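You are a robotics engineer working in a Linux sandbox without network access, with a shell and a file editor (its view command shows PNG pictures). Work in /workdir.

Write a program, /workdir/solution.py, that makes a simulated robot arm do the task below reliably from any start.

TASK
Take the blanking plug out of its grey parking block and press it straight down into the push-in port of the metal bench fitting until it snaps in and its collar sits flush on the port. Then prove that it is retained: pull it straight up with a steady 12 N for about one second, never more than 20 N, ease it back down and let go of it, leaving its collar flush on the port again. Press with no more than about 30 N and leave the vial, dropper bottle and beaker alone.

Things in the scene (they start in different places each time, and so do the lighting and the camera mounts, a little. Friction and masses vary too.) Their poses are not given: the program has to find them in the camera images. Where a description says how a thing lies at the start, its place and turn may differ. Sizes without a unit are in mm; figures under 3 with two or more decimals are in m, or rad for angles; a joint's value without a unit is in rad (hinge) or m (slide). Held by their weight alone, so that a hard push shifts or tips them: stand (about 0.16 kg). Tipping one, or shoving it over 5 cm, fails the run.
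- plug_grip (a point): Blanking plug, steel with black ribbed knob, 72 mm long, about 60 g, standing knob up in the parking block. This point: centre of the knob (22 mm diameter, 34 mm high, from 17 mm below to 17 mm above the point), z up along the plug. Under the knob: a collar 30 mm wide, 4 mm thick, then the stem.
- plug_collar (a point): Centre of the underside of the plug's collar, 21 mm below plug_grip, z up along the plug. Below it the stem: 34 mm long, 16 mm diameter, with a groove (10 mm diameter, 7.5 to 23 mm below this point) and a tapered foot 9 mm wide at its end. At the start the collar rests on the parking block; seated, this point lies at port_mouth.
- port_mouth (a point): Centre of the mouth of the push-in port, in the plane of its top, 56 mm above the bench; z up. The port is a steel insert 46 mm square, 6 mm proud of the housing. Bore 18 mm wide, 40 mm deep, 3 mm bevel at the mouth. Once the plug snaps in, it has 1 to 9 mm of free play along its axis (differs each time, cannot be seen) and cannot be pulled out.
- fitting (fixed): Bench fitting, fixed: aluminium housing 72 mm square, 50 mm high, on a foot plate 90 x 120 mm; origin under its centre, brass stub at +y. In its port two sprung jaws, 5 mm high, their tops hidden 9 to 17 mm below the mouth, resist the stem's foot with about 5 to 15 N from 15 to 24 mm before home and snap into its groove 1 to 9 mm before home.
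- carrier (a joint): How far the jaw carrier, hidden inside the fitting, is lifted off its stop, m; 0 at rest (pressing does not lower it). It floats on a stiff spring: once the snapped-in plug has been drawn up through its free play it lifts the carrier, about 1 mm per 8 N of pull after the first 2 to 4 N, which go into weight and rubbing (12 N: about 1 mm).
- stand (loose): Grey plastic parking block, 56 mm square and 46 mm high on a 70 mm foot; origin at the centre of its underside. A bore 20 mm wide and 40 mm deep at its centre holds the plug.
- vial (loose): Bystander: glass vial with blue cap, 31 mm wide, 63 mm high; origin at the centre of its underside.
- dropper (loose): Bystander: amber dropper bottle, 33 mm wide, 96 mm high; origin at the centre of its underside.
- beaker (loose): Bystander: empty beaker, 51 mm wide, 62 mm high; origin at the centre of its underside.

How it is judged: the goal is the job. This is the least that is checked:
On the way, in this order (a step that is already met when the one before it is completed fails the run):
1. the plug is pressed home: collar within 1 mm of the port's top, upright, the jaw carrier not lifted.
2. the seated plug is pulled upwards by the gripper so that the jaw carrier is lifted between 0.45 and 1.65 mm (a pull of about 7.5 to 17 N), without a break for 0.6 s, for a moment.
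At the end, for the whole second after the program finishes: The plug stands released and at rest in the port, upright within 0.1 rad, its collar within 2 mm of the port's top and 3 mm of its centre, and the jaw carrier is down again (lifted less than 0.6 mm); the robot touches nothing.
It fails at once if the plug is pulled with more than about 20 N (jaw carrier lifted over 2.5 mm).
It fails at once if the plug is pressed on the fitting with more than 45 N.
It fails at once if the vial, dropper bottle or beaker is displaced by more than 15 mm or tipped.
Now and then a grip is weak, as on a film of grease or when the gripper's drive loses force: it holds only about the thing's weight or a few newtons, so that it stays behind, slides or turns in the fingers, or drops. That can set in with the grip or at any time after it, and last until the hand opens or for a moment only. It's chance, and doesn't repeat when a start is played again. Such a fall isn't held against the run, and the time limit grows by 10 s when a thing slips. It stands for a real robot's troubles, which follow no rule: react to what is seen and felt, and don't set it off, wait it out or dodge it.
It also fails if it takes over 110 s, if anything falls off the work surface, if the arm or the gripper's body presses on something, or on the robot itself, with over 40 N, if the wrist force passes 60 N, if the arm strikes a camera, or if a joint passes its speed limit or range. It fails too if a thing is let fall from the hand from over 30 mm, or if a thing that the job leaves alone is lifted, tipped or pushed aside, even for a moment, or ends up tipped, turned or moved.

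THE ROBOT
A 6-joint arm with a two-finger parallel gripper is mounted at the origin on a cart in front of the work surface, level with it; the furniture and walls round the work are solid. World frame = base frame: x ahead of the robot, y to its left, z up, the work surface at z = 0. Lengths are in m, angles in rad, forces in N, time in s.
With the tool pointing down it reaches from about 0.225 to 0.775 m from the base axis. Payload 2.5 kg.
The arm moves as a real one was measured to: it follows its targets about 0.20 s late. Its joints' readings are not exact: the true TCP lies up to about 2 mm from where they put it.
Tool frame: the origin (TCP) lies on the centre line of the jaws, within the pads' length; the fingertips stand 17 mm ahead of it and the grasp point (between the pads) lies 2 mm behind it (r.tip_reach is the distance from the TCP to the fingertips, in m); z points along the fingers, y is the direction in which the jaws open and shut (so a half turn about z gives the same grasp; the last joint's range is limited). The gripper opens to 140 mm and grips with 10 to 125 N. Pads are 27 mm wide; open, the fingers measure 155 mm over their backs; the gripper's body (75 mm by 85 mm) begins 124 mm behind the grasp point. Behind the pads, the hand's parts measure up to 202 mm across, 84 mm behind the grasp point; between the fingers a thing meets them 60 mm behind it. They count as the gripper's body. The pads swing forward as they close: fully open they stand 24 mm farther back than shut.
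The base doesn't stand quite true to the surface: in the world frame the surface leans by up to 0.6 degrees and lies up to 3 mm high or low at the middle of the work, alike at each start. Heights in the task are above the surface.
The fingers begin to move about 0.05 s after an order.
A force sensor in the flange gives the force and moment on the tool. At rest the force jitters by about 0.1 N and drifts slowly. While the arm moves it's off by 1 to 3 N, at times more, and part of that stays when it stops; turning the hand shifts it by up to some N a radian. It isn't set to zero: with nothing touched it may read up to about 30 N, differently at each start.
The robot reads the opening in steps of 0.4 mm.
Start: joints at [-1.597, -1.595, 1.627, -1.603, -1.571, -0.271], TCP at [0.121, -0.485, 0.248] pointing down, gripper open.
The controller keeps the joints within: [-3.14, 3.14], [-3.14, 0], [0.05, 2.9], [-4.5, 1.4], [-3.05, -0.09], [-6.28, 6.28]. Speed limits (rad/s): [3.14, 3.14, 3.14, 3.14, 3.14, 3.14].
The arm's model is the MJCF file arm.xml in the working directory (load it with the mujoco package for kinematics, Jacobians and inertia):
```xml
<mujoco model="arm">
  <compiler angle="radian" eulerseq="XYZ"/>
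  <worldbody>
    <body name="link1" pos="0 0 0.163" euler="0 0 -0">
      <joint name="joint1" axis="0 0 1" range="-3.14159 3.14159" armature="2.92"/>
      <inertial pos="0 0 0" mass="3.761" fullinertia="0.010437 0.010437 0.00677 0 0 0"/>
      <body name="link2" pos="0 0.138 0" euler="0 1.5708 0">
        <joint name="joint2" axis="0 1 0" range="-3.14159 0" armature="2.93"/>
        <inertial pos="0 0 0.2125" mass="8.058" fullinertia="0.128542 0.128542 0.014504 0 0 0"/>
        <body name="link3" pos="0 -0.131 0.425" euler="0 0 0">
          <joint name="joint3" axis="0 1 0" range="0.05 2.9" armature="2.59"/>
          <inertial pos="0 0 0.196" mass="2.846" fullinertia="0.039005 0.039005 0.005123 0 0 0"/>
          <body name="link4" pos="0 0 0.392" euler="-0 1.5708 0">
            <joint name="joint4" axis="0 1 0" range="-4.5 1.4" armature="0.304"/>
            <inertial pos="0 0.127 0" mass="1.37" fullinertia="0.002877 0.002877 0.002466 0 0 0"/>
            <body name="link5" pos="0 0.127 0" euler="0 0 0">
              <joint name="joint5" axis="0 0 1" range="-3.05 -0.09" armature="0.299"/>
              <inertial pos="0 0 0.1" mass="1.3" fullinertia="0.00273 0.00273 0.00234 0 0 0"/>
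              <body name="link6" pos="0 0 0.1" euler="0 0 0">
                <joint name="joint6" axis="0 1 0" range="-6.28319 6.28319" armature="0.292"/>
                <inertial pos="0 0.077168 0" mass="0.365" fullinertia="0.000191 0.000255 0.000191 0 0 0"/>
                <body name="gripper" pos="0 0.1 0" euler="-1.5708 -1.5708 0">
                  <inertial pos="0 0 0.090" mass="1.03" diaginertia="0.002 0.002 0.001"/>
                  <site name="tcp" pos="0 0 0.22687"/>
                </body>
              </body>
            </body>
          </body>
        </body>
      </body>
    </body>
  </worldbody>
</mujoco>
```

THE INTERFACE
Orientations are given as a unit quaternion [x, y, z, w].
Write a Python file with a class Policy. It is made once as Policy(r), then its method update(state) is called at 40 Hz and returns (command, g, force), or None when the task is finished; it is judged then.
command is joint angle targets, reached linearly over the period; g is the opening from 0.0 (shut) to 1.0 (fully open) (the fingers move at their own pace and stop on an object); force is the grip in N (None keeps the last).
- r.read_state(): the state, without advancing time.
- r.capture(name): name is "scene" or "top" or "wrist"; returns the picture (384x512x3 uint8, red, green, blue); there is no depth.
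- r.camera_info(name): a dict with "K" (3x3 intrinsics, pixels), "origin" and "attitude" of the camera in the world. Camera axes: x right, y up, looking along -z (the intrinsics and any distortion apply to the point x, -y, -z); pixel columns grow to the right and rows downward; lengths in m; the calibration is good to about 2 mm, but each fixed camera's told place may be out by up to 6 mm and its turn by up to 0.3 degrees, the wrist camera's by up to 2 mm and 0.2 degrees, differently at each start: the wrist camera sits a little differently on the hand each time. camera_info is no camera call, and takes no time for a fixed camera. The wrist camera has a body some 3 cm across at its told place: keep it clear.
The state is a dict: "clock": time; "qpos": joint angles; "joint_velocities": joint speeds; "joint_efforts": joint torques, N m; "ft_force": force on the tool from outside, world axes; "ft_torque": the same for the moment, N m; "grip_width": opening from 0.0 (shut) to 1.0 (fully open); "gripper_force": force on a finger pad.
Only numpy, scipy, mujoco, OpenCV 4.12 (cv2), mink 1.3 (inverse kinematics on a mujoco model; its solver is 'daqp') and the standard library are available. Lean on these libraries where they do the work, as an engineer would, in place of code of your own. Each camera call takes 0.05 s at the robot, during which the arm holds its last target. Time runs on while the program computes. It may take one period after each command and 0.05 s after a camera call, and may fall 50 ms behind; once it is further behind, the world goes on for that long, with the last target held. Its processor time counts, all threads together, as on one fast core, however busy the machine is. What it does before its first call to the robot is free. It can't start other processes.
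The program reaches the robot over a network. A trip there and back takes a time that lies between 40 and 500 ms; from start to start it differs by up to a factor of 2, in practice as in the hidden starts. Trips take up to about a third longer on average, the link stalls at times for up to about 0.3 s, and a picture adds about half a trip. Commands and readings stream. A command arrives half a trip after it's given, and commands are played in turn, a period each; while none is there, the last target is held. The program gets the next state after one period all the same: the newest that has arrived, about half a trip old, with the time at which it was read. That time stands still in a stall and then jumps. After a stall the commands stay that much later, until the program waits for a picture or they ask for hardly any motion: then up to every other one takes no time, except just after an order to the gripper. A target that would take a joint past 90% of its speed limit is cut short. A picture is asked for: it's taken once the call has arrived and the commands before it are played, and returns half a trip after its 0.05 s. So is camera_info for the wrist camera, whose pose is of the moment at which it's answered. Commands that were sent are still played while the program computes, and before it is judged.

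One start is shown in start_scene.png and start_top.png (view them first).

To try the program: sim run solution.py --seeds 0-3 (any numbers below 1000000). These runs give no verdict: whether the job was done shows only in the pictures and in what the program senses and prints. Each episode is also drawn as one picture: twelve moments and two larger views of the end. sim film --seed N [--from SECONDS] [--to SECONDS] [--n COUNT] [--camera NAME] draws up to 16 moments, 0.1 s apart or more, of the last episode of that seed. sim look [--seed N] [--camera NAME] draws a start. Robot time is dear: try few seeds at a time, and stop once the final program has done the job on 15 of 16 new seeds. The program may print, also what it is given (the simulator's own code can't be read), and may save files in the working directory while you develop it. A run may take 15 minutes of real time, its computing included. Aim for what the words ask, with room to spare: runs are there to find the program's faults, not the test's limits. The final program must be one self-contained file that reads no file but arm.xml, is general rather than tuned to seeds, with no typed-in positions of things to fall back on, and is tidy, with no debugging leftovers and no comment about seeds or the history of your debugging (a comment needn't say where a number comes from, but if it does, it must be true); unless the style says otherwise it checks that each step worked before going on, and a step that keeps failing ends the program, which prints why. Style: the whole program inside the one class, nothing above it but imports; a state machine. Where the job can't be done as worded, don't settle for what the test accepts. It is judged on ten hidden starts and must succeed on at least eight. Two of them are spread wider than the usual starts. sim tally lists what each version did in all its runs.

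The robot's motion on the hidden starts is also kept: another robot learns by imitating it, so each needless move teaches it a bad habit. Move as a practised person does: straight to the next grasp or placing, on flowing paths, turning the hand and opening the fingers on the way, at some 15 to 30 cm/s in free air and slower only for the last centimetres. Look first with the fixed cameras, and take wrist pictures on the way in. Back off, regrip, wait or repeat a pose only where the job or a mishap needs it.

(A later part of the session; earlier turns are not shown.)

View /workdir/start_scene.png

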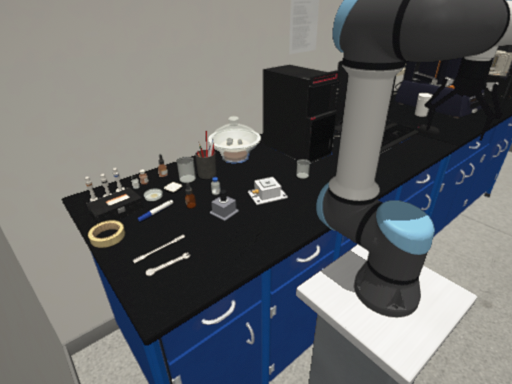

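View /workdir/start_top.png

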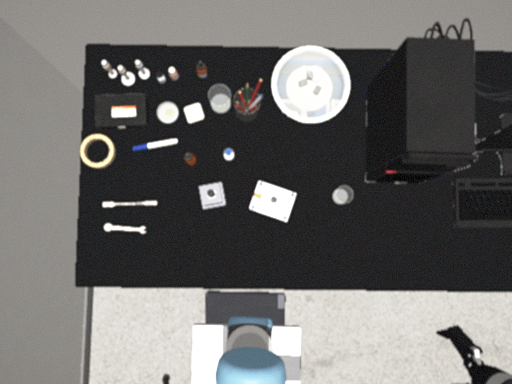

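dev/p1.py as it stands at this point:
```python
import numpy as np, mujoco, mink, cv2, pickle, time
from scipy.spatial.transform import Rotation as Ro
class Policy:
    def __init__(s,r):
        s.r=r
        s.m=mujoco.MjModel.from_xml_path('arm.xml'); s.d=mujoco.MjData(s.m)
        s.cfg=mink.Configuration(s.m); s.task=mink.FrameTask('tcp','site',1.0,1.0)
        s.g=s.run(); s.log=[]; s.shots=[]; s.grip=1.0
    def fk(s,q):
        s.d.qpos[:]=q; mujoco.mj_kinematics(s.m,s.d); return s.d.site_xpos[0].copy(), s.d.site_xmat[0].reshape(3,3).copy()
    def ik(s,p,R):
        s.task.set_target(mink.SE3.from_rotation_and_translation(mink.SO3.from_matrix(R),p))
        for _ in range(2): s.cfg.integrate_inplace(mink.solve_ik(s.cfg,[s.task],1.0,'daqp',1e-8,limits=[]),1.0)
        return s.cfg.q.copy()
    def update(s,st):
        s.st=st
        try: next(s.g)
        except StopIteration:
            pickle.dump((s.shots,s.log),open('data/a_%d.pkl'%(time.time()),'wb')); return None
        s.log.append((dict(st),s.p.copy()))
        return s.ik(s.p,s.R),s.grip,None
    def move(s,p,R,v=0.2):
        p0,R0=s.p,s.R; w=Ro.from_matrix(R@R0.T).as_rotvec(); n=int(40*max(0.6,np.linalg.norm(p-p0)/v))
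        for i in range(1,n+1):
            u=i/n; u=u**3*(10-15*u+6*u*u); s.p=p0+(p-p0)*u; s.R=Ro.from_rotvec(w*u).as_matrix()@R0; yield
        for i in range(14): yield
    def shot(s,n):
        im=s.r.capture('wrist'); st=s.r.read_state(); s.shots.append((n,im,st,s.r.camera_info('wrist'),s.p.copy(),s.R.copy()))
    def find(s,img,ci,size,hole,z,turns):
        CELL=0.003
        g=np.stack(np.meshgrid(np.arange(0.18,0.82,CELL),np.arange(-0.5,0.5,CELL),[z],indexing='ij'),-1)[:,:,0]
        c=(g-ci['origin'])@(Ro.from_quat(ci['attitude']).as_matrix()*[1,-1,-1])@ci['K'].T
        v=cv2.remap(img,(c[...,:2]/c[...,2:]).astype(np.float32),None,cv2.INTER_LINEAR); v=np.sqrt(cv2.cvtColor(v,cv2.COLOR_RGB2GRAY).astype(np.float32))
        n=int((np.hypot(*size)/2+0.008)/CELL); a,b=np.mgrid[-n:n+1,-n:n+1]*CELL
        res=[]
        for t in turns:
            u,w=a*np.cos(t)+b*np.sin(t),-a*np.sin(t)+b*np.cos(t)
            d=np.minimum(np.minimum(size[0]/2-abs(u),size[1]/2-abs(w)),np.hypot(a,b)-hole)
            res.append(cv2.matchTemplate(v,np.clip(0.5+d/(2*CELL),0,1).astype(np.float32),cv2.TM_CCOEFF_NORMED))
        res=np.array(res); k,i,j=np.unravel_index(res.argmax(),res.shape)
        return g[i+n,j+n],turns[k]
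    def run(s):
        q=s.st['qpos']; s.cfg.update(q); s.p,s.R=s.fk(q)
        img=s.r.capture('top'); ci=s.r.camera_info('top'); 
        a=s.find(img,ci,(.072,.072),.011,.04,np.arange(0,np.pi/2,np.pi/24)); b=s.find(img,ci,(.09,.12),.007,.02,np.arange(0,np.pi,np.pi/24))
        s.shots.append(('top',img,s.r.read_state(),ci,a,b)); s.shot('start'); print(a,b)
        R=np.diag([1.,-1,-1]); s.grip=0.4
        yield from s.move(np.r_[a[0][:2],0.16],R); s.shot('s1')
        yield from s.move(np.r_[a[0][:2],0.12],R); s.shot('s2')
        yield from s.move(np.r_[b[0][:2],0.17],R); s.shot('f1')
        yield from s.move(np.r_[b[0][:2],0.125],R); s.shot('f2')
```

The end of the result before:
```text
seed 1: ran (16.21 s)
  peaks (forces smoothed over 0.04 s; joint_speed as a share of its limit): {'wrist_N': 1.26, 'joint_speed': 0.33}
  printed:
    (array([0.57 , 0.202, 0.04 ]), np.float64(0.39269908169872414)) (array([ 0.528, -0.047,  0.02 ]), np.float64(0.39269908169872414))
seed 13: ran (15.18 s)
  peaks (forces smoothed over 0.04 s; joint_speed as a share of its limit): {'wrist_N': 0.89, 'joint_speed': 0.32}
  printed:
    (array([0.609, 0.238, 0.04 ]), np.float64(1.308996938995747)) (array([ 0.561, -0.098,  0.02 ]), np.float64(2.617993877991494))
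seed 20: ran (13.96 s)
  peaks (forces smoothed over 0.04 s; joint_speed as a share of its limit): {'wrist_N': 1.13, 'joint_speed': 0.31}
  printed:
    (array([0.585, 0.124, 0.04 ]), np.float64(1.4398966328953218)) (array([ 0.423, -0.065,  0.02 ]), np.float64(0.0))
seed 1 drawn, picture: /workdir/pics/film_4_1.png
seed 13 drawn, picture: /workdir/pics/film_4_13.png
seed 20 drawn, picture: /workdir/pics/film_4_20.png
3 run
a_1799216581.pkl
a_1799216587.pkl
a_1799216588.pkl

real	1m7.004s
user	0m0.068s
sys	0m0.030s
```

```bash
cd /workdir; cat > dev/v1.py <<'E'
import pickle,glob,cv2,numpy as np,mujoco
from scipy.spatial.transform import Rotation as Ro
np.set_printoptions(precision=4,suppress=True,linewidth=150)
m=mujoco.MjModel.from_xml_path('arm.xml'); d=mujoco.MjData(m)
def fk(q):
    d.qpos[:]=q; mujoco.mj_kinematics(m,d); return d.site_xpos[0].copy(), d.site_xmat[0].reshape(3,3).copy()
rows=[]
for f in sorted(glob.glob('data/a_*')):
    sh,log=pickle.load(open(f,'rb'))
    rows.append(np.hstack([s[1] for s in sh[2:]]))
    for n,im,st,ci,p,R in sh[1:]:
        P,RR=fk(st['qpos']); print(n,round(st['clock'],2),(P-p)*1000,RR.T@(ci['origin']-P)*1000,Ro.from_matrix(RR.T@Ro.from_quat(ci['attitude']).as_matrix()).as_rotvec(),st['ft_force'],st['grip_width'])
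cv2.imwrite('m.png',np.vstack(rows)[...,::-1])
E
python dev/v1.py
```

View /workdir/m.png

```text
start 0.94 [ 0.0077 -0.0052 -0.0046] [  74.4625   -7.6922 -206.1095] [2.1019 2.103  0.2383] [ 7.2529 -1.6896  0.784 ] 0.99905
s1 6.03 [-0.0119 -0.0317  0.0011] [  74.4795   -7.7249 -206.1069] [2.102  2.1029 0.2383] [ 1.8916 -7.2681  0.8885] 0.40014999999999995
s2 7.88 [-0.0003 -0.004   0.0498] [  74.4692   -7.6915 -206.0597] [2.1019 2.103  0.2383] [ 2.4767 -6.4763  1.3893] 0.40014999999999995
f1 10.32 [ 0.0623  0.059  -0.0196] [  74.4062   -7.6277 -206.1274] [2.1019 2.103  0.2383] [ 2.7638 -6.6031  1.1802] 0.40014999999999995
f2 12.18 [-0.0063  0.0042  0.0668] [  74.4714   -7.6876 -206.0441] [2.1019 2.103  0.2383] [ 1.9619 -7.3487  1.6179] 0.40014999999999995
start 0.92 [ 0.0076 -0.0102 -0.0045] [  74.4587   -7.687  -206.1198] [2.1019 2.103  0.2383] [-2.0581 14.0219  4.1424] 0.99905
s1 6.5 [-0.0036 -0.0072 -0.0061] [  74.4688   -7.6982 -206.1141] [2.1019 2.103  0.2383] [-0.4241 11.4989  4.5389] 0.40014999999999995
s2 8.43 [0.0027 0.0054 0.048 ] [  74.4635   -7.6817 -206.0614] [2.1019 2.103  0.2383] [ 0.2445 11.1584  4.1524] 0.40014999999999995
f1 11.42 [ 0.0079  0.0343 -0.0214] [  74.4558   -7.6559 -206.1298] [2.1019 2.103  0.2383] [ 0.2743 11.349   3.8625] 0.40014999999999995
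f2 13.21 [-0.0051  0.0008  0.0467] [  74.465    -7.6928 -206.0648] [2.1019 2.103  0.2383] [ 0.0193 11.3281  5.0456] 0.40014999999999995
start 1.19 [0.0019 0.0026 0.0058] [  74.4673   -7.6792 -206.1058] [2.1019 2.1031 0.2384] [ 0.5083 -6.2241 -2.8881] 0.99905
s1 6.93 [ 0.0077 -0.0043  0.0131] [  74.4674   -7.6914 -206.0921] [2.1019 2.103  0.2384] [ 2.5521  0.3893 -2.7763] 0.40014999999999995
s2 9.08 [0.0018 0.0021 0.054 ] [  74.4638   -7.683  -206.0552] [2.1019 2.103  0.2383] [ 2.334   0.2902 -2.3161] 0.40014999999999995
f1 12.03 [ 0.0169  0.0347 -0.0047] [  74.4545   -7.6484 -206.1113] [2.1019 2.103  0.2384] [ 2.9299 -0.1406 -2.8554] 0.40014999999999995
f2 14.22 [ 0.0115 -0.0032  0.0444] [  74.4601   -7.6936 -206.0623] [2.1019 2.103  0.2383] [ 2.5899  0.5586 -2.7035] 0.40014999999999995
```

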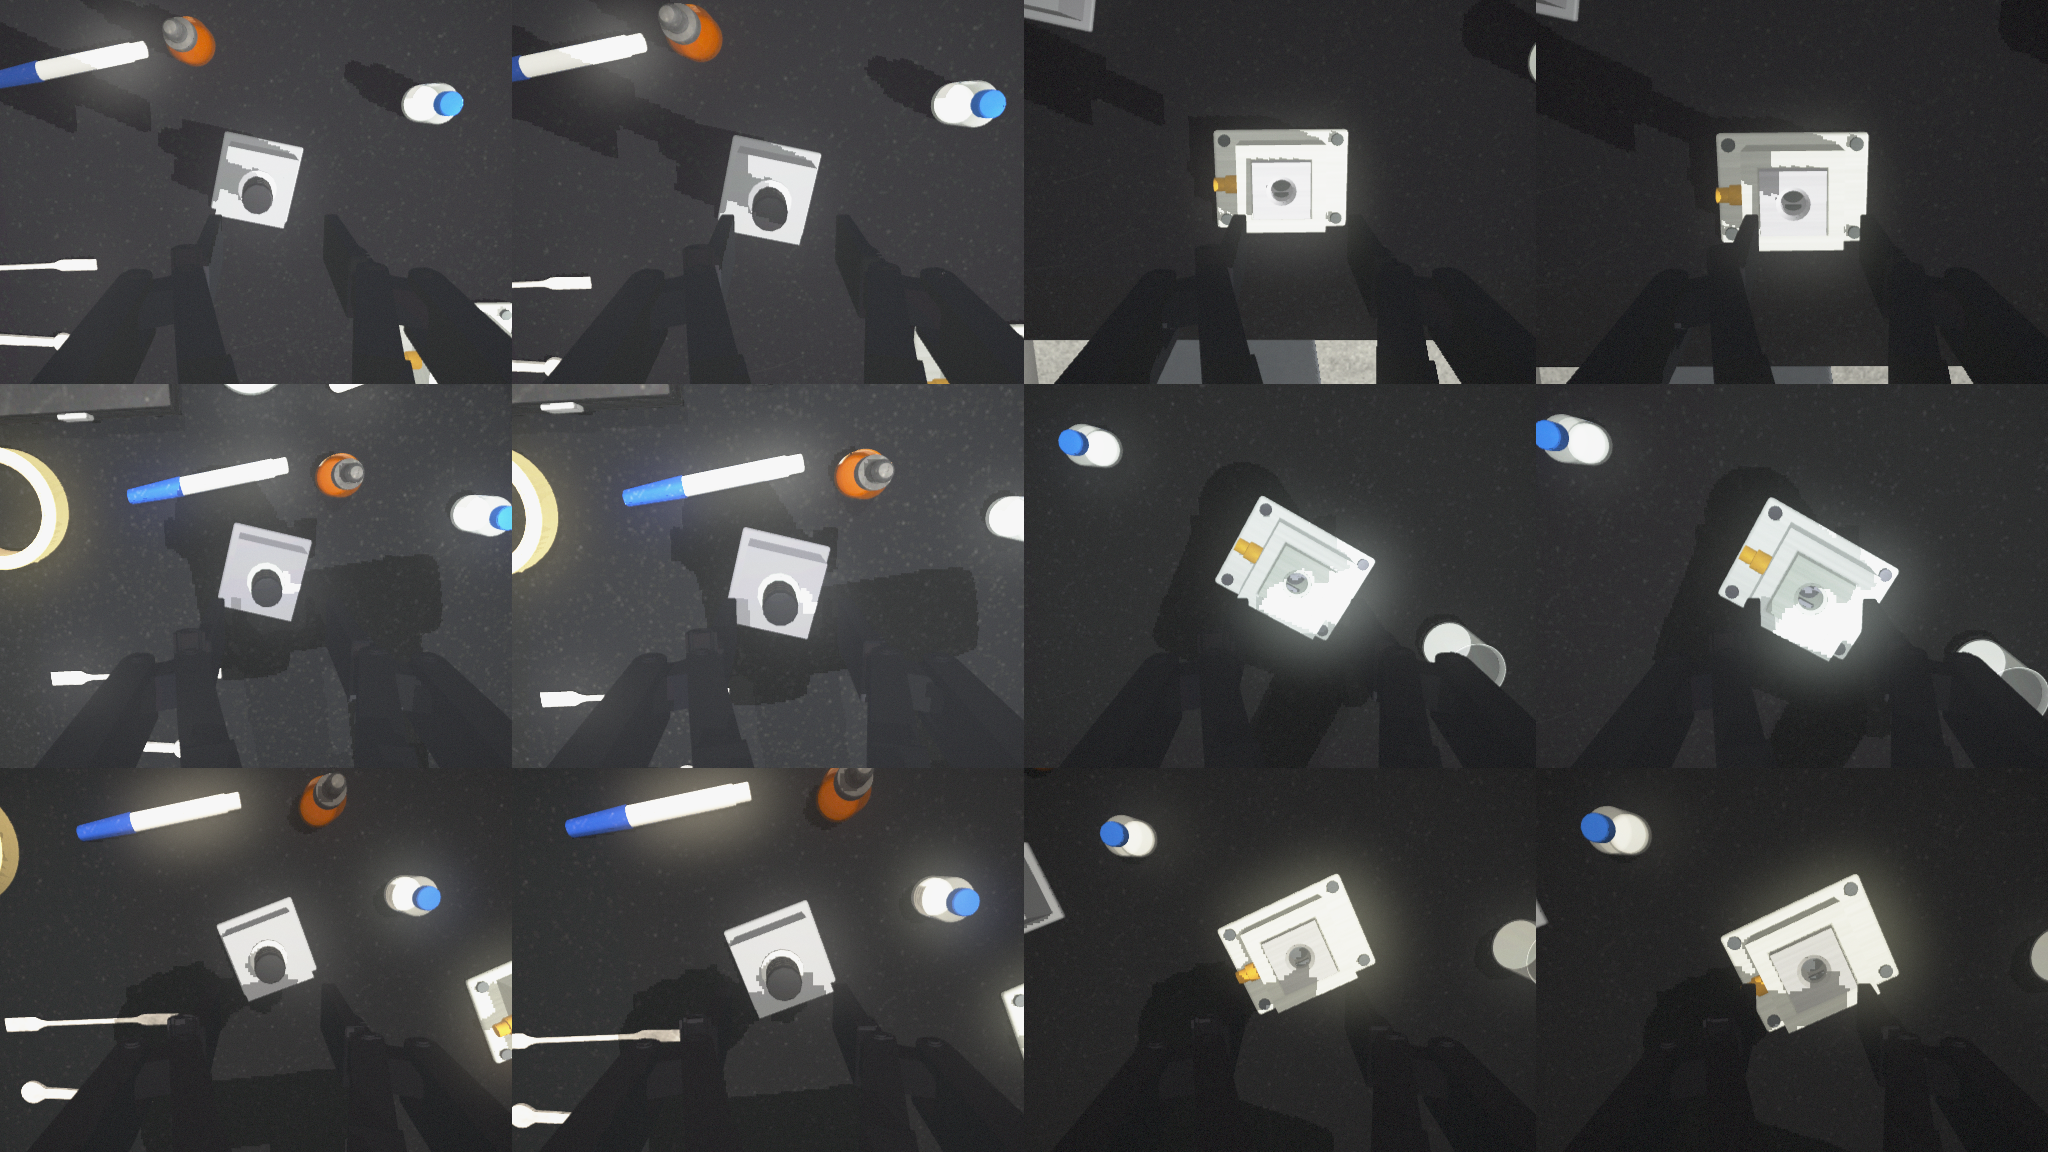

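```bash
cd /workdir; python -c "
import cv2,numpy as np
m=cv2.imread('m.png')
rows=[]
for r in range(3):
    rows.append(np.hstack([cv2.resize(m[r*384+90:r*384+290,c*512+180:c*512+380],None,fx=3,fy=3,interpolation=cv2.INTER_CUBIC) for c in (1,2,3)]))
cv2.imwrite('z.png',np.vstack(rows))"
```

View /workdir/z.png

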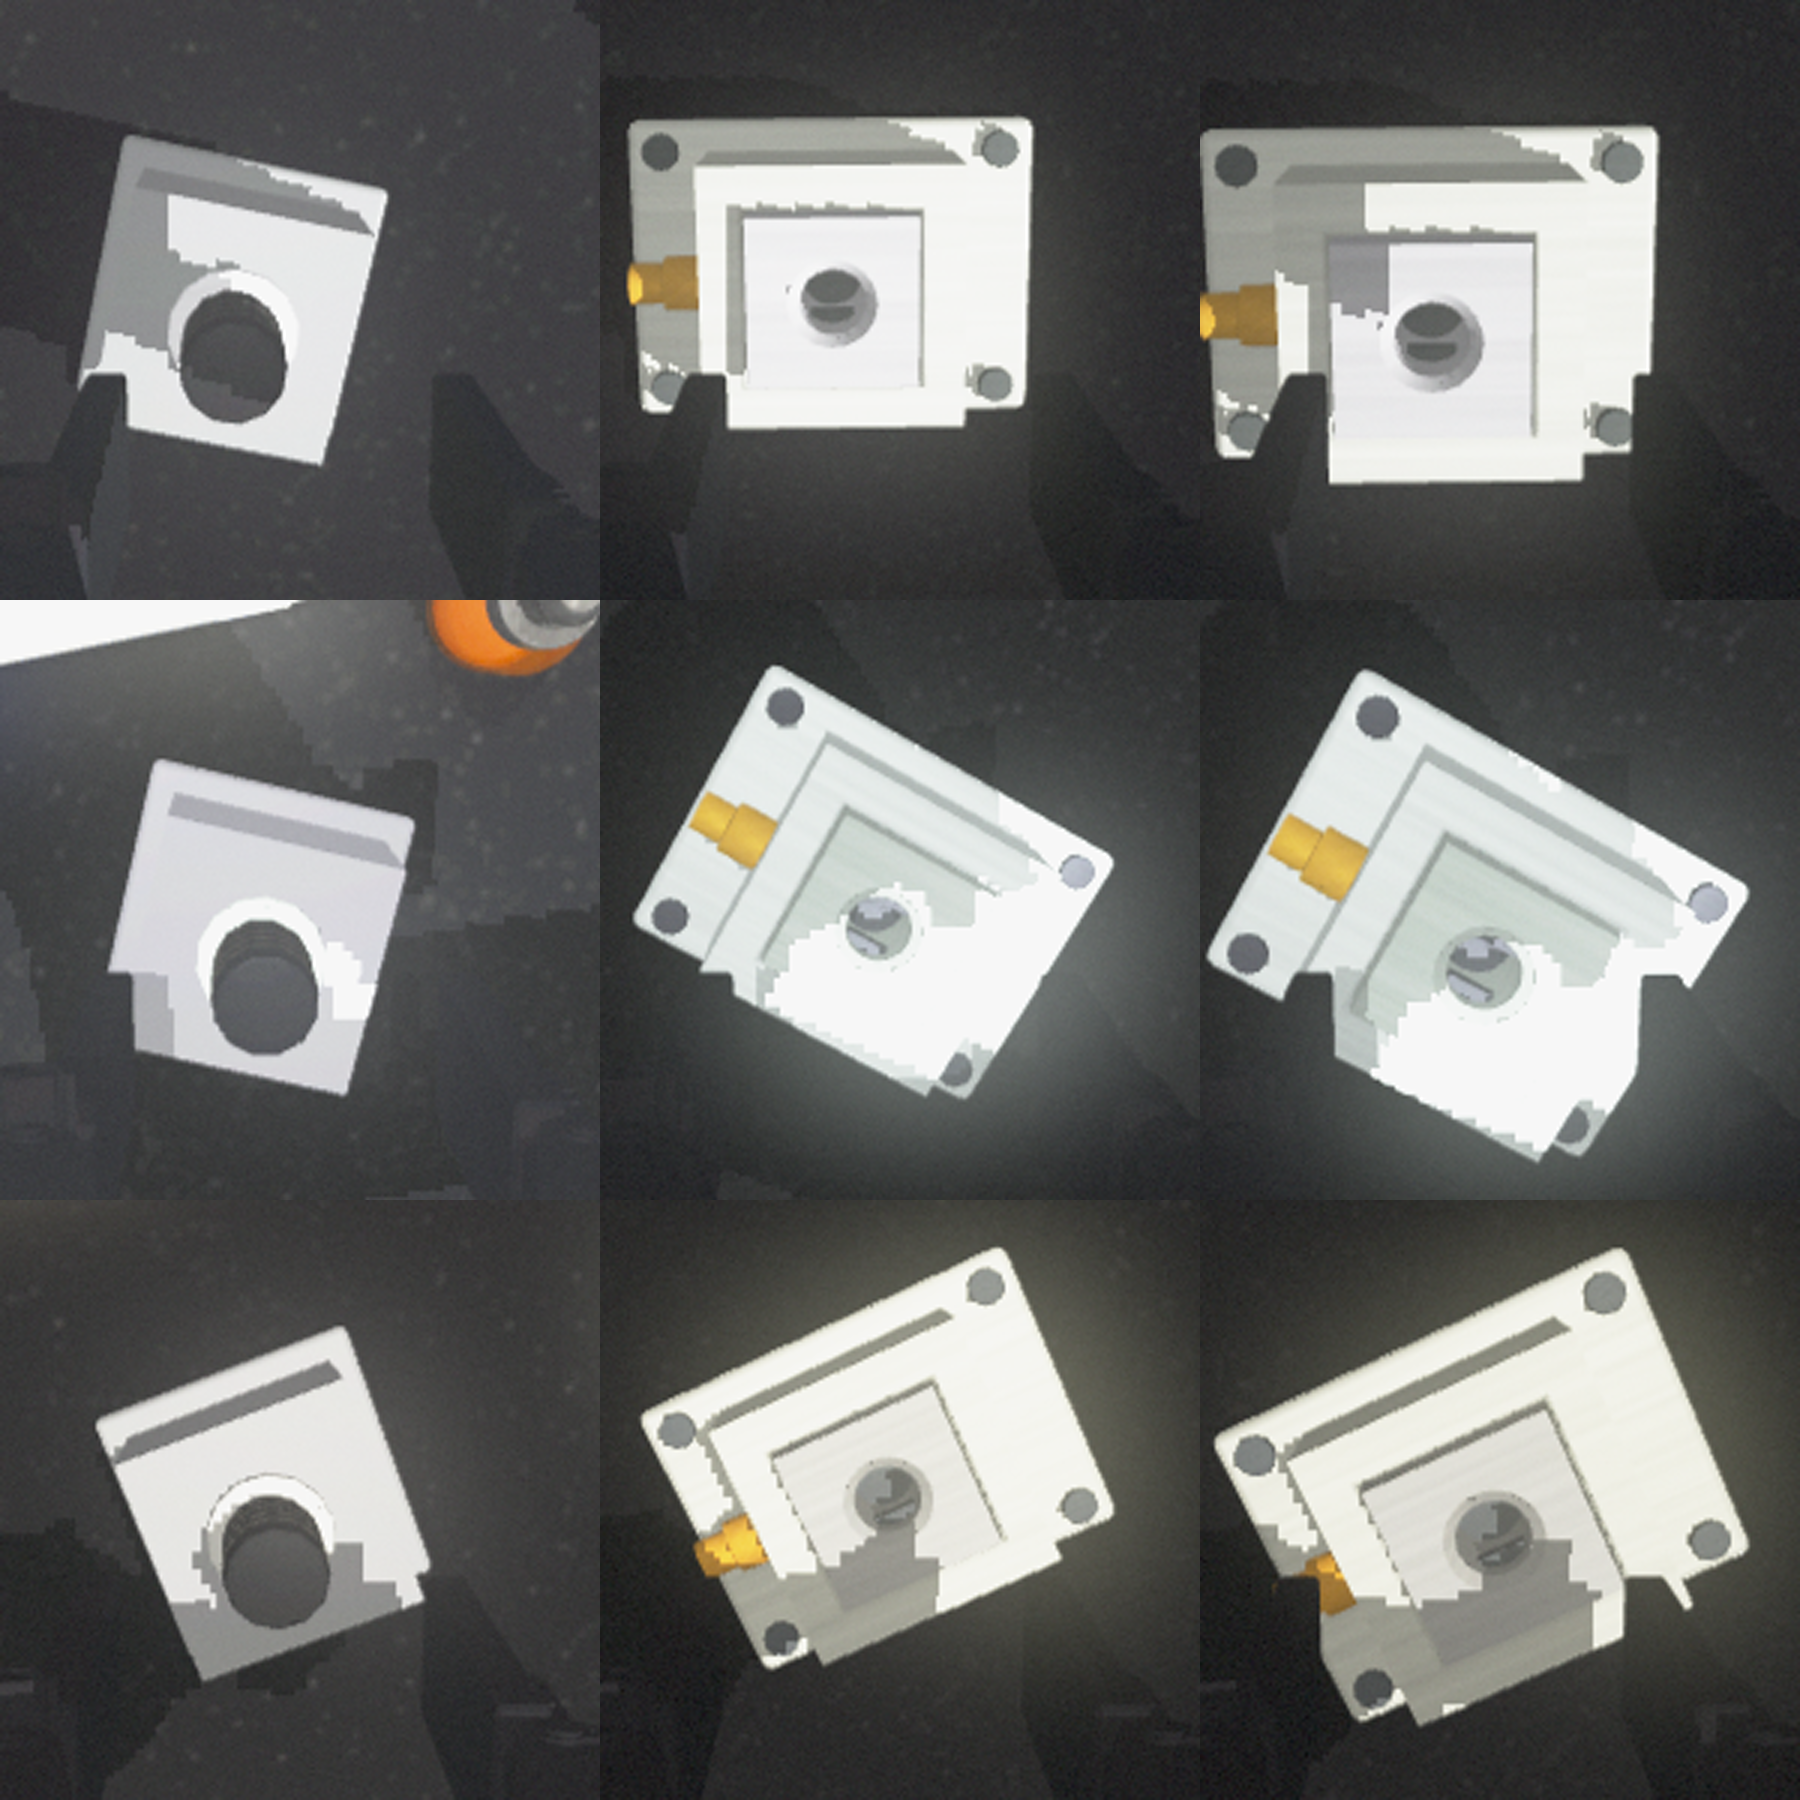

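```bash
cd /workdir; cat > dev/fit.py <<'E'
import pickle,glob,cv2,numpy as np,time
from scipy.spatial.transform import Rotation as Ro
from scipy.ndimage import map_coordinates
from scipy.optimize import least_squares
np.set_printoptions(precision=2,suppress=True,linewidth=150)
def proj(cam,P):
    K,o,R=cam; c=(P-o)@R@K.T; return c[...,:2]/c[...,2:]
def box(a,b,z0,z1): return np.array([[x*a/2,y*b/2,z] for x in(-1,1) for y in(-1,1) for z in(z0,z1)])
def cyl(d,*zs,c=(0,0)): return np.array([[c[0]+d/2*np.cos(t),c[1]+d/2*np.sin(t),z] for t in np.arange(32)*np.pi/16 for z in zs])
def place(pose,P): return P@Ro.from_rotvec([0,0,pose[3]]).as_matrix().T+pose[:3]
def outline(cam,pose,solids,sign):
    px=[proj(cam,place(pose,s)).astype(np.float32) for s in solids]
    idx=[cv2.convexHull(p,returnPoints=False)[:,0] for p in px]
    P,N=[],[]
    for k,(s,p,h) in enumerate(zip(solids,px,idx)):
        for a,b in zip(h,np.roll(h,-1)):
            e=p[b]-p[a]; L=np.hypot(*e); n=max(1,int(L/3))
            for t in (np.arange(n)+.5)/n:
                if all(cv2.pointPolygonTest(px[j][idx[j]],tuple(map(float,p[a]+t*e)),True)<0 for j in range(len(px)) if j!=k):
                    P.append(s[a]+t*(s[b]-s[a])); N.append(sign*np.array([-e[1],e[0]])/L)
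    return np.array(P),np.array(N)
def fit(img,cam,pose,groups,shift=24,free=(0,1,2,3),draw=None,bias=False):
    g=cv2.GaussianBlur(cv2.cvtColor(img,cv2.COLOR_RGB2GRAY).astype(np.float32),(0,0),0.7)
    pose=np.array(pose,float); b=0
    def samples():
        o=[outline(cam,pose,*gr) for gr in groups]; return np.vstack([a for a,_ in o]),np.vstack([a for _,a in o])
    if shift:
        P,N=samples(); u=proj(cam,place(pose,P))
        l=cv2.GaussianBlur(np.log(g+20),(0,0),1.5); gy,gx=np.gradient(l)
        d=np.mgrid[-shift:shift+1:2,-shift:shift+1:2].reshape(2,-1).T
        w=np.clip(np.rint(u[None]+d[:,None]).astype(int),0,[511,383])
        sc=(gx[w[...,1],w[...,0]]*N[:,0]+gy[w[...,1],w[...,0]]*N[:,1]).sum(1)
        px=proj(cam,pose[:3])+d[sc.argmax()]; K,o,R=cam; ray=R@np.linalg.solve(K,np.r_[px,1]); pose[:3]=o+ray*(pose[2]-o[2])/ray[2]
    free=list(free)
    for reach in (6,3,2):
        P,N=samples(); u=proj(cam,place(pose,P)); t=np.arange(-reach-1,reach+1.01,.5)
        w=u[:,None]+t[None,:,None]*N[:,None]; v=map_coordinates(g,[w[...,1],w[...,0]],order=1,mode='nearest')
        s=v[:,2:]-v[:,:-2]; k=s[:,1:-1].argmax(1)+1; i=np.arange(len(k)); a,m,c=s[i,k-1],s[i,k],s[i,k+1]
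        ok=(m>10)&(m>=a)&(m>=c)
        off=t[k+1]+.25*(a-c)/np.minimum(a-2*m+c,-1e-6); tgt=u+off[:,None]*N
        def res(x):
            p=pose.copy(); p[free]=x[:len(free)]; return ((proj(cam,place(p,P[ok]))-tgt[ok])*N[ok]).sum(1)+(x[-1] if bias else 0)
        r=least_squares(res,np.r_[pose[free],[0]*bias],loss='cauchy',f_scale=reach/6,x_scale='jac',max_nfev=15); pose[free]=r.x[:len(free)]
    good=(abs(r.fun)<.8).sum()/len(P)
    if draw is not None:
        e=np.full(len(P),9.); e[ok]=r.fun
        for q,ee in zip(proj(cam,place(pose,P)),e): cv2.circle(draw,tuple(np.rint((q+.5)*3-.5).astype(int)),1,(0,255,0) if abs(ee)<.5 else (255,0,0),-1)
    return pose,good,np.median(abs(r.fun)),r.x[-1]*bias
if __name__=='__main__':
  rows=[]
  for f in sorted(glob.glob('data/a_*')):
    sh,log=pickle.load(open(f,'rb')); a,b=sh[0][4:6]; row=[]
    for n,im,st,ci,p,R in sh[2:]:
        cam=(ci['K'],ci['origin'],Ro.from_quat(ci['attitude']).as_matrix()*[1,-1,-1]); D=cv2.resize(im,None,fx=3,fy=3,interpolation=cv2.INTER_CUBIC)
        for th in (.004,.008,.006):
          t=time.time(); d=D if th==.006 else None
          if n[0]=='s':
            G=[([box(.07,.07,0,th),box(.056,.056,0,.046)],1),([cyl(.022,.05,.084)],-1)]
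            ps,*q=fit(im,cam,[*a[0][:2],0,a[1]],G[:1],draw=d); pk,*q2=fit(im,cam,ps,G[1:],0,(0,1),draw=d); pz,*q3=fit(im,cam,pk,G[1:],0,(0,1,2)); pb,*q4=fit(im,cam,ps,G,0,bias=True)
          else:
            G=[([box(.09,.12,0,th),box(.072,.072,0,.05)],1),([cyl(.018,.053)],-1)]
            ps,*q=fit(im,cam,[*b[0][:2],0,b[1]],G[:1],draw=d); pk,*q2=fit(im,cam,ps,G[1:],0,(0,1),draw=d); pz,*q3=fit(im,cam,pk,G[1:],0,(0,1,2)); pb,*q4=fit(im,cam,ps,G,0,bias=True)
          print(n,th,ps[:3]*1e3,np.array(q[:2]),(pk-ps)[:2]*1e3,np.array(q2[:2]),(pz-ps)[:3]*1e3,(pb-ps)[:3]*1e3,np.array(q4),round(time.time()-t,2))
        row.append(D[330:870,570:1130])
    rows.append(np.hstack(row))
  cv2.imwrite('z.png',np.vstack(rows)[...,::-1])
E
python dev/fit.py
```

View /workdir/z.png

```text
s1 0.004 [591.36 134.27  -1.34] [0.95 0.13] [ 0.48 -1.12] [0.68 0.32] [ -2.37  -0.98 -10.02] [-1.34 -0.02 -6.67] [ 0.87  0.19 -0.75] 0.29
s1 0.008 [591.   134.41  -3.33] [0.94 0.17] [ 0.25 -1.3 ] [0.76 0.32] [-2.01 -1.12 -8.06] [-1.22 -0.01 -6.22] [ 0.83  0.23 -0.74] 0.24
s1 0.006 [591.17 134.35  -2.28] [0.94 0.11] [ 0.39 -1.24] [0.71 0.31] [-2.18 -1.07 -9.09] [-1.25 -0.02 -6.35] [ 0.86  0.19 -0.72] 0.3
s2 0.004 [591.48 133.89  -1.59] [0.89 0.15] [ 0.53 -1.19] [0.68 0.33] [-2.36 -1.12 -8.65] [-1.47  0.04 -6.56] [ 0.81  0.17 -0.94] 0.29
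s2 0.008 [591.05 134.07  -3.7 ] [0.9 0.2] [ 0.24 -1.39] [0.7  0.33] [-1.92 -1.31 -6.51] [-1.04 -0.08 -4.44] [ 0.79  0.29 -0.68] 0.28
s2 0.006 [591.25 134.    -2.65] [0.89 0.11] [ 0.4  -1.31] [0.72 0.32] [-2.13 -1.24 -7.58] [-1.35 -0.   -6.05] [ 0.8   0.17 -0.86] 0.32
f1 0.004 [426.62 -55.39  -1.75] [0.88 0.16] [ 0.15 -0.89] [0.72 0.19] [ 6.05 -2.55 30.05] [-0.38 -0.07 -1.99] [ 0.87  0.18 -0.29] 0.29
f1 0.008 [426.2  -55.37  -4.49] [0.83 0.27] [-0.   -0.84] [0.72 0.16] [ 6.33 -2.59 32.39] [-0.79 -0.01 -3.74] [ 0.79  0.22 -0.63] 0.3
f1 0.006 [426.38 -55.38  -2.94] [0.89 0.16] [ 0.14 -0.88] [0.72 0.17] [ 6.29 -2.57 31.24] [-0.54 -0.04 -2.77] [ 0.84  0.2  -0.45] 0.31
f2 0.004 [427.27 -55.34  -2.56] [0.83 0.16] [ 0.11 -0.81] [0.69 0.15] [ 6.39 -2.62 27.95] [-0.33 -0.03 -1.47] [ 0.8   0.18 -0.3 ] 0.37
f2 0.008 [426.84 -55.33  -5.53] [0.71 0.27] [-0.16 -0.71] [0.72 0.11] [ 6.77 -2.64 30.79] [-0.6  -0.04 -1.96] [ 0.74  0.27 -0.53] 0.34
f2 0.006 [427.01 -55.34  -3.77] [0.81 0.14] [ 0.07 -0.76] [0.69 0.13] [ 6.63 -2.63 29.12] [-0.36 -0.05 -1.74] [ 0.78  0.18 -0.37] 0.27
s1 0.004 [608.71 241.35  -0.39] [0.95 0.08] [ 0.55 -0.93] [0.71 0.29] [-2.31 -1.15 -9.26] [-1.23 -0.16 -5.59] [ 0.88  0.16 -0.66] 0.21
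s1 0.008 [608.35 241.5   -2.11] [0.96 0.25] [ 0.36 -1.12] [0.76 0.28] [-1.95 -1.3  -7.56] [-0.77 -0.41 -3.3 ] [ 0.74  0.2  -0.58] 0.25
s1 0.006 [608.53 241.42  -1.25] [0.95 0.14] [ 0.46 -1.02] [0.71 0.23] [-2.12 -1.23 -8.4 ] [-1.13 -0.21 -5.12] [ 0.88  0.23 -0.64] 0.25
s2 0.004 [608.87 240.98   0.06] [0.89 0.17] [ 0.77 -0.74] [0.68 0.31] [-2.64 -1.02 -9.56] [-1.1  -0.18 -4.45] [ 0.83  0.18 -0.69] 0.18
s2 0.008 [608.75 241.01  -0.49] [0.84 0.08] [ 0.69 -0.79] [0.68 0.32] [-2.52 -1.05 -9.  ] [-1.12 -0.14 -4.51] [ 0.79  0.17 -0.68] 0.27
s2 0.006 [608.84 240.93  -0.02] [0.85 0.14] [ 0.77 -0.7 ] [0.68 0.31] [-2.61 -0.97 -9.48] [-1.07 -0.16 -4.31] [ 0.81  0.17 -0.66] 0.27
f1 0.004 [ 557.56 -100.86   -1.57] [0.95 0.11] [ 0.03 -0.38] [0.91 0.23] [-2.03 -0.66 -7.99] [-0.23 -0.09 -1.  ] [ 0.94  0.15 -0.16] 0.24
f1 0.008 [ 557.4  -100.65   -4.73] [0.88 0.14] [-0.65 -0.68] [0.91 0.13] [-1.88 -0.87 -4.85] [-0.38 -0.01 -1.22] [ 0.84  0.22 -0.26] 0.31
f1 0.006 [ 557.48 -100.73   -2.94] [0.94 0.1 ] [-0.25 -0.55] [0.91 0.16] [-1.96 -0.79 -6.65] [-0.1  -0.05 -0.35] [ 0.91  0.13 -0.07] 0.22
f2 0.004 [ 557.65 -100.68   -2.  ] [0.87 0.15] [ 0.09 -0.38] [0.84 0.16] [-1.18 -0.54 -4.36] [-0.15 -0.09 -0.57] [ 0.86  0.18 -0.12] 0.27
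f2 0.008 [ 557.46 -100.52   -5.42] [0.76 0.14] [-0.72 -0.66] [0.84 0.09] [-0.99 -0.7  -0.93] [0.49 0.   2.06] [0.7  0.16 0.42] 0.32
f2 0.006 [ 557.55 -100.59   -3.45] [0.84 0.1 ] [-0.24 -0.52] [0.84 0.12] [-1.09 -0.63 -2.92] [ 0.02 -0.04  0.2 ] [0.83 0.12 0.02] 0.26
s1 0.004 [574.83 202.39  -2.59] [0.97 0.2 ] [ 0.18 -0.27] [0.84 0.37] [-1.7  -0.42 -6.92] [-0.38 -0.12 -1.9 ] [ 0.97  0.22 -0.19] 0.23
s1 0.008 [574.66 202.52  -3.27] [0.77 0.24] [ 0.16 -0.39] [0.82 0.35] [-1.52 -0.53 -6.21] [-0.24 -0.31 -1.48] [ 0.83  0.31 -0.13] 0.27
s1 0.006 [574.75 202.38  -2.97] [0.86 0.23] [ 0.15 -0.26] [0.82 0.36] [-1.63 -0.41 -6.54] [-0.35 -0.12 -1.76] [ 0.94  0.24 -0.18] 0.21
s2 0.004 [575.02 202.19  -2.62] [0.98 0.08] [ 0.41 -0.35] [0.78 0.26] [-1.28 -0.58 -5.08] [-0.54 -0.1  -2.3 ] [ 0.94  0.14 -0.33] 0.22
s2 0.008 [574.76 202.14  -3.78] [0.96 0.32] [ 0.27 -0.34] [0.8  0.33] [-1.03 -0.53 -3.93] [ 0.06 -0.37 -0.34] [ 0.8   0.28 -0.1 ] 0.27
s2 0.006 [574.89 202.1   -3.28] [0.97 0.2 ] [ 0.31 -0.28] [0.8  0.29] [-1.15 -0.49 -4.4 ] [-0.39 -0.08 -1.72] [ 0.96  0.24 -0.21] 0.23
f1 0.004 [532.13 -52.16  -2.3 ] [0.95 0.12] [ 0.16 -0.49] [0.84 0.06] [-0.03 -0.53 -0.92] [-0.22 -0.14 -1.35] [ 0.93  0.18 -0.19] 0.27
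f1 0.008 [531.87 -52.28  -5.71] [0.74 0.22] [-0.26 -0.49] [0.88 0.09] [ 0.24 -0.4   2.51] [-0.28 -0.16 -0.43] [ 0.87  0.29 -0.2 ] 0.26
f1 0.006 [531.96 -52.26  -3.52] [0.91 0.18] [ 0.08 -0.44] [0.84 0.06] [ 0.15 -0.42  0.33] [-0.25 -0.12 -1.37] [ 0.88  0.19 -0.22] 0.24
f2 0.004 [532.41 -51.88  -3.1 ] [0.89 0.13] [ 0.14 -0.41] [0.78 0.09] [-0.1  -0.44 -1.04] [-0.14 -0.11 -0.75] [ 0.87  0.17 -0.13] 0.26
f2 0.008 [532.13 -51.98  -6.44] [0.67 0.18] [-0.35 -0.41] [0.78 0.12] [ 0.17 -0.34  2.25] [-0.31 -0.11 -0.81] [ 0.69  0.21 -0.26] 0.21
f2 0.006 [532.24 -51.95  -4.24] [0.82 0.17] [ 0.04 -0.37] [0.78 0.1 ] [ 0.06 -0.37  0.08] [-0.22 -0.09 -0.98] [ 0.81  0.17 -0.22] 0.2
```

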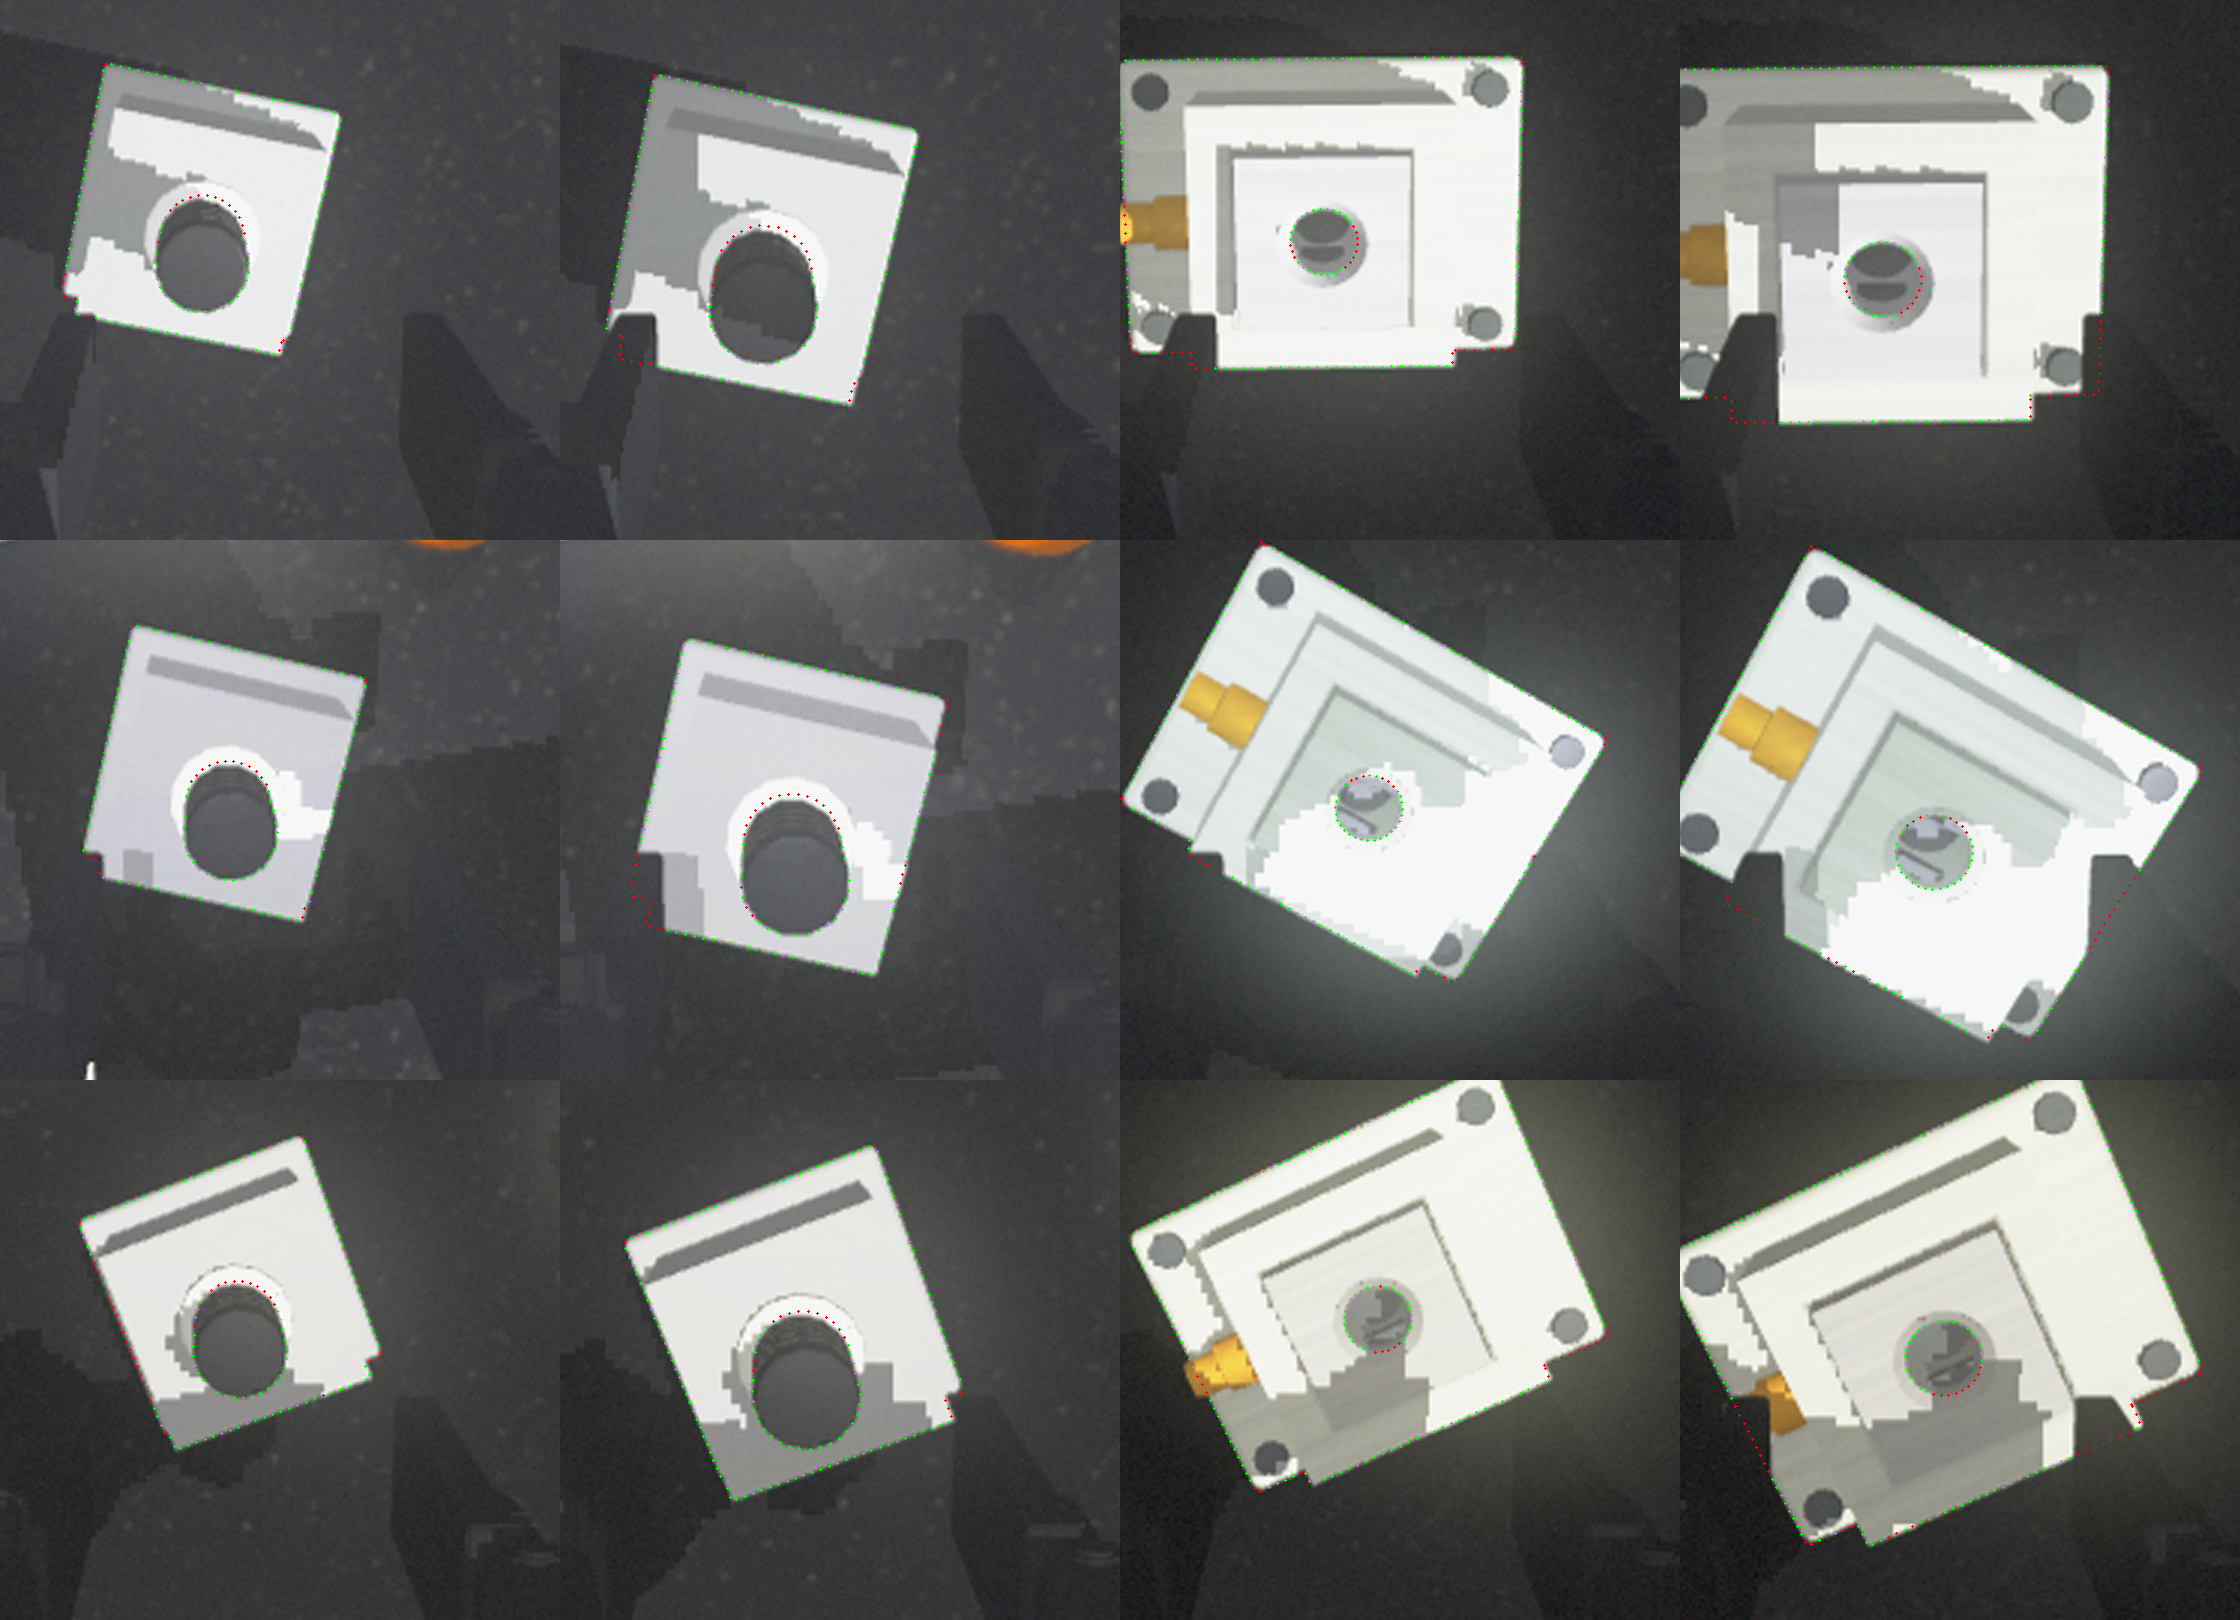

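```bash
cd /workdir; python - <<'E'
src=open('dev/p1.py').read()
fit=open('dev/fit.py').read().split("if __name__")[0]
i=src.index("        R=np.diag")
src=src[:i]+'''        yaw=-0.7; R=Ro.from_rotvec([0,0,yaw]).as_matrix()@np.diag([1.,-1,-1]); s.grip=0.4
        yield from s.move(np.r_[a[0][:2],0.15],R); s.shot('s1')
        def cam():
            ci=s.shots[-1][3]; return s.shots[-1][1],(ci['K'],ci['origin'],Ro.from_quat(ci['attitude']).as_matrix()*[1,-1,-1])
        ps,*q=fit(*cam(),[*a[0][:2],0,a[1]],[([box(.07,.07,0,.004),box(.056,.056,0,.046)],1)])
        pk,*q=fit(*cam(),ps,[([cyl(.022,.054,.084)],-1)],0,(0,1)); print(ps,pk,q)
        g=pk[:3]+[0,0,.067+.004]
        yield from s.move(g,R); s.grip=0; s.F=60
        for i in range(60): yield
        s.shot('g')
        yield from s.move(g+[0,0,.09],R)
        yield from s.move(np.r_[b[0][:2],0.16]-R[:,0]*.075,R); s.shot('f1')
        pf,*q=fit(*cam(),[*b[0][:2],0,b[1]],[([box(.09,.12,0,.004),box(.072,.072,0,.05)],1)])
        pb,*q=fit(*cam(),pf,[([cyl(.018,.053)],-1)],0,(0,1)); print(pf,pb,q)
        home=pb[:3]+[0,0,.056+.025]; print('home',home)
        yield from s.move(home+[0,0,.042],R); s.shot('f2')
        for i in range(10): yield
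        f0=np.mean([l[0]['ft_force'] for l in s.log[-8:]],0); F=lambda: s.st['ft_force']-f0
        while F()[2]<20 and np.hypot(*F()[:2])<20 and s.p[2]>home[2]-.008:
            s.p=s.p-[0,0,(.005 if s.p[2]>home[2]+.005 else .0006)/40]; yield
        for i in range(60): yield
        while F()[2]>-9 and s.p[2]<home[2]+.016:
            s.p=s.p+[0,0,.0008/40]; yield
        for i in range(80): yield
        while F()[2]<4 and s.p[2]>home[2]-.008:
            s.p=s.p-[0,0,.0015/40]; yield
        for i in range(30): yield
        s.grip=.4
        for i in range(30): yield
        yield from s.move(s.p+[0,0,.06],R); s.shot('e')
'''
src=src.replace("s.grip,None","s.grip,getattr(s,'F',None)").replace('data/a_','data/b_')
open('dev/p2.py','w').write(fit+src)
E
sim run dev/p2.py --seeds 2,3; python -c "import matplotlib; print(1)"
```

```text
seed 2: ran (66.89 s)
  peaks (forces smoothed over 0.04 s; joint_speed as a share of its limit): {'wrist_N': 23.82, 'joint_speed': 0.34}
  printed:
    (array([0.56, 0.23, 0.04]), np.float64(1.308996938995747)) (array([ 0.45, -0.08,  0.02]), np.float64(2.748893571891069))
    [ 0.56  0.23 -0.    1.31] [ 0.56  0.23 -0.    1.31] [np.float64(1.0), np.float64(0.20820540989410635), np.float64(0.0)]
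    [ 0.45 -0.08 -0.    2.72] [ 0.45 -0.08 -0.    2.72] [np.float64(1.0), np.float64(0.1686482362082073), np.float64(-0.0)]
    home [ 0.45 -0.08  0.08]
seed 3: ran (55.86 s)
  peaks (forces smoothed over 0.04 s; joint_speed as a share of its limit): {'wrist_N': 23.72, 'joint_speed': 0.29}
  printed:
    (array([0.63, 0.1 , 0.04]), np.float64(0.0)) (array([ 0.42, -0.04,  0.02]), np.float64(0.1308996938995747))
    [ 0.63  0.11 -0.   -0.05] [ 0.63  0.11 -0.   -0.05] [np.float64(1.0), np.float64(0.32017084655213723), np.float64(0.0)]
    [ 0.42 -0.04 -0.    0.07] [ 0.42 -0.04 -0.    0.07] [np.float64(1.0), np.float64(0.08604330672743668), np.float64(-0.0)]
    home [ 0.42 -0.04  0.08]
seed 2 drawn, picture: /workdir/pics/film_6_2.png
seed 3 drawn, picture: /workdir/pics/film_6_3.png
2 run
Traceback (most recent call last):
  File "<string>", line 1, in <module>
    import matplotlib; print(1)
    ^^^^^^^^^^^^^^^^^
ModuleNotFoundError: No module named 'matplotlib'
```

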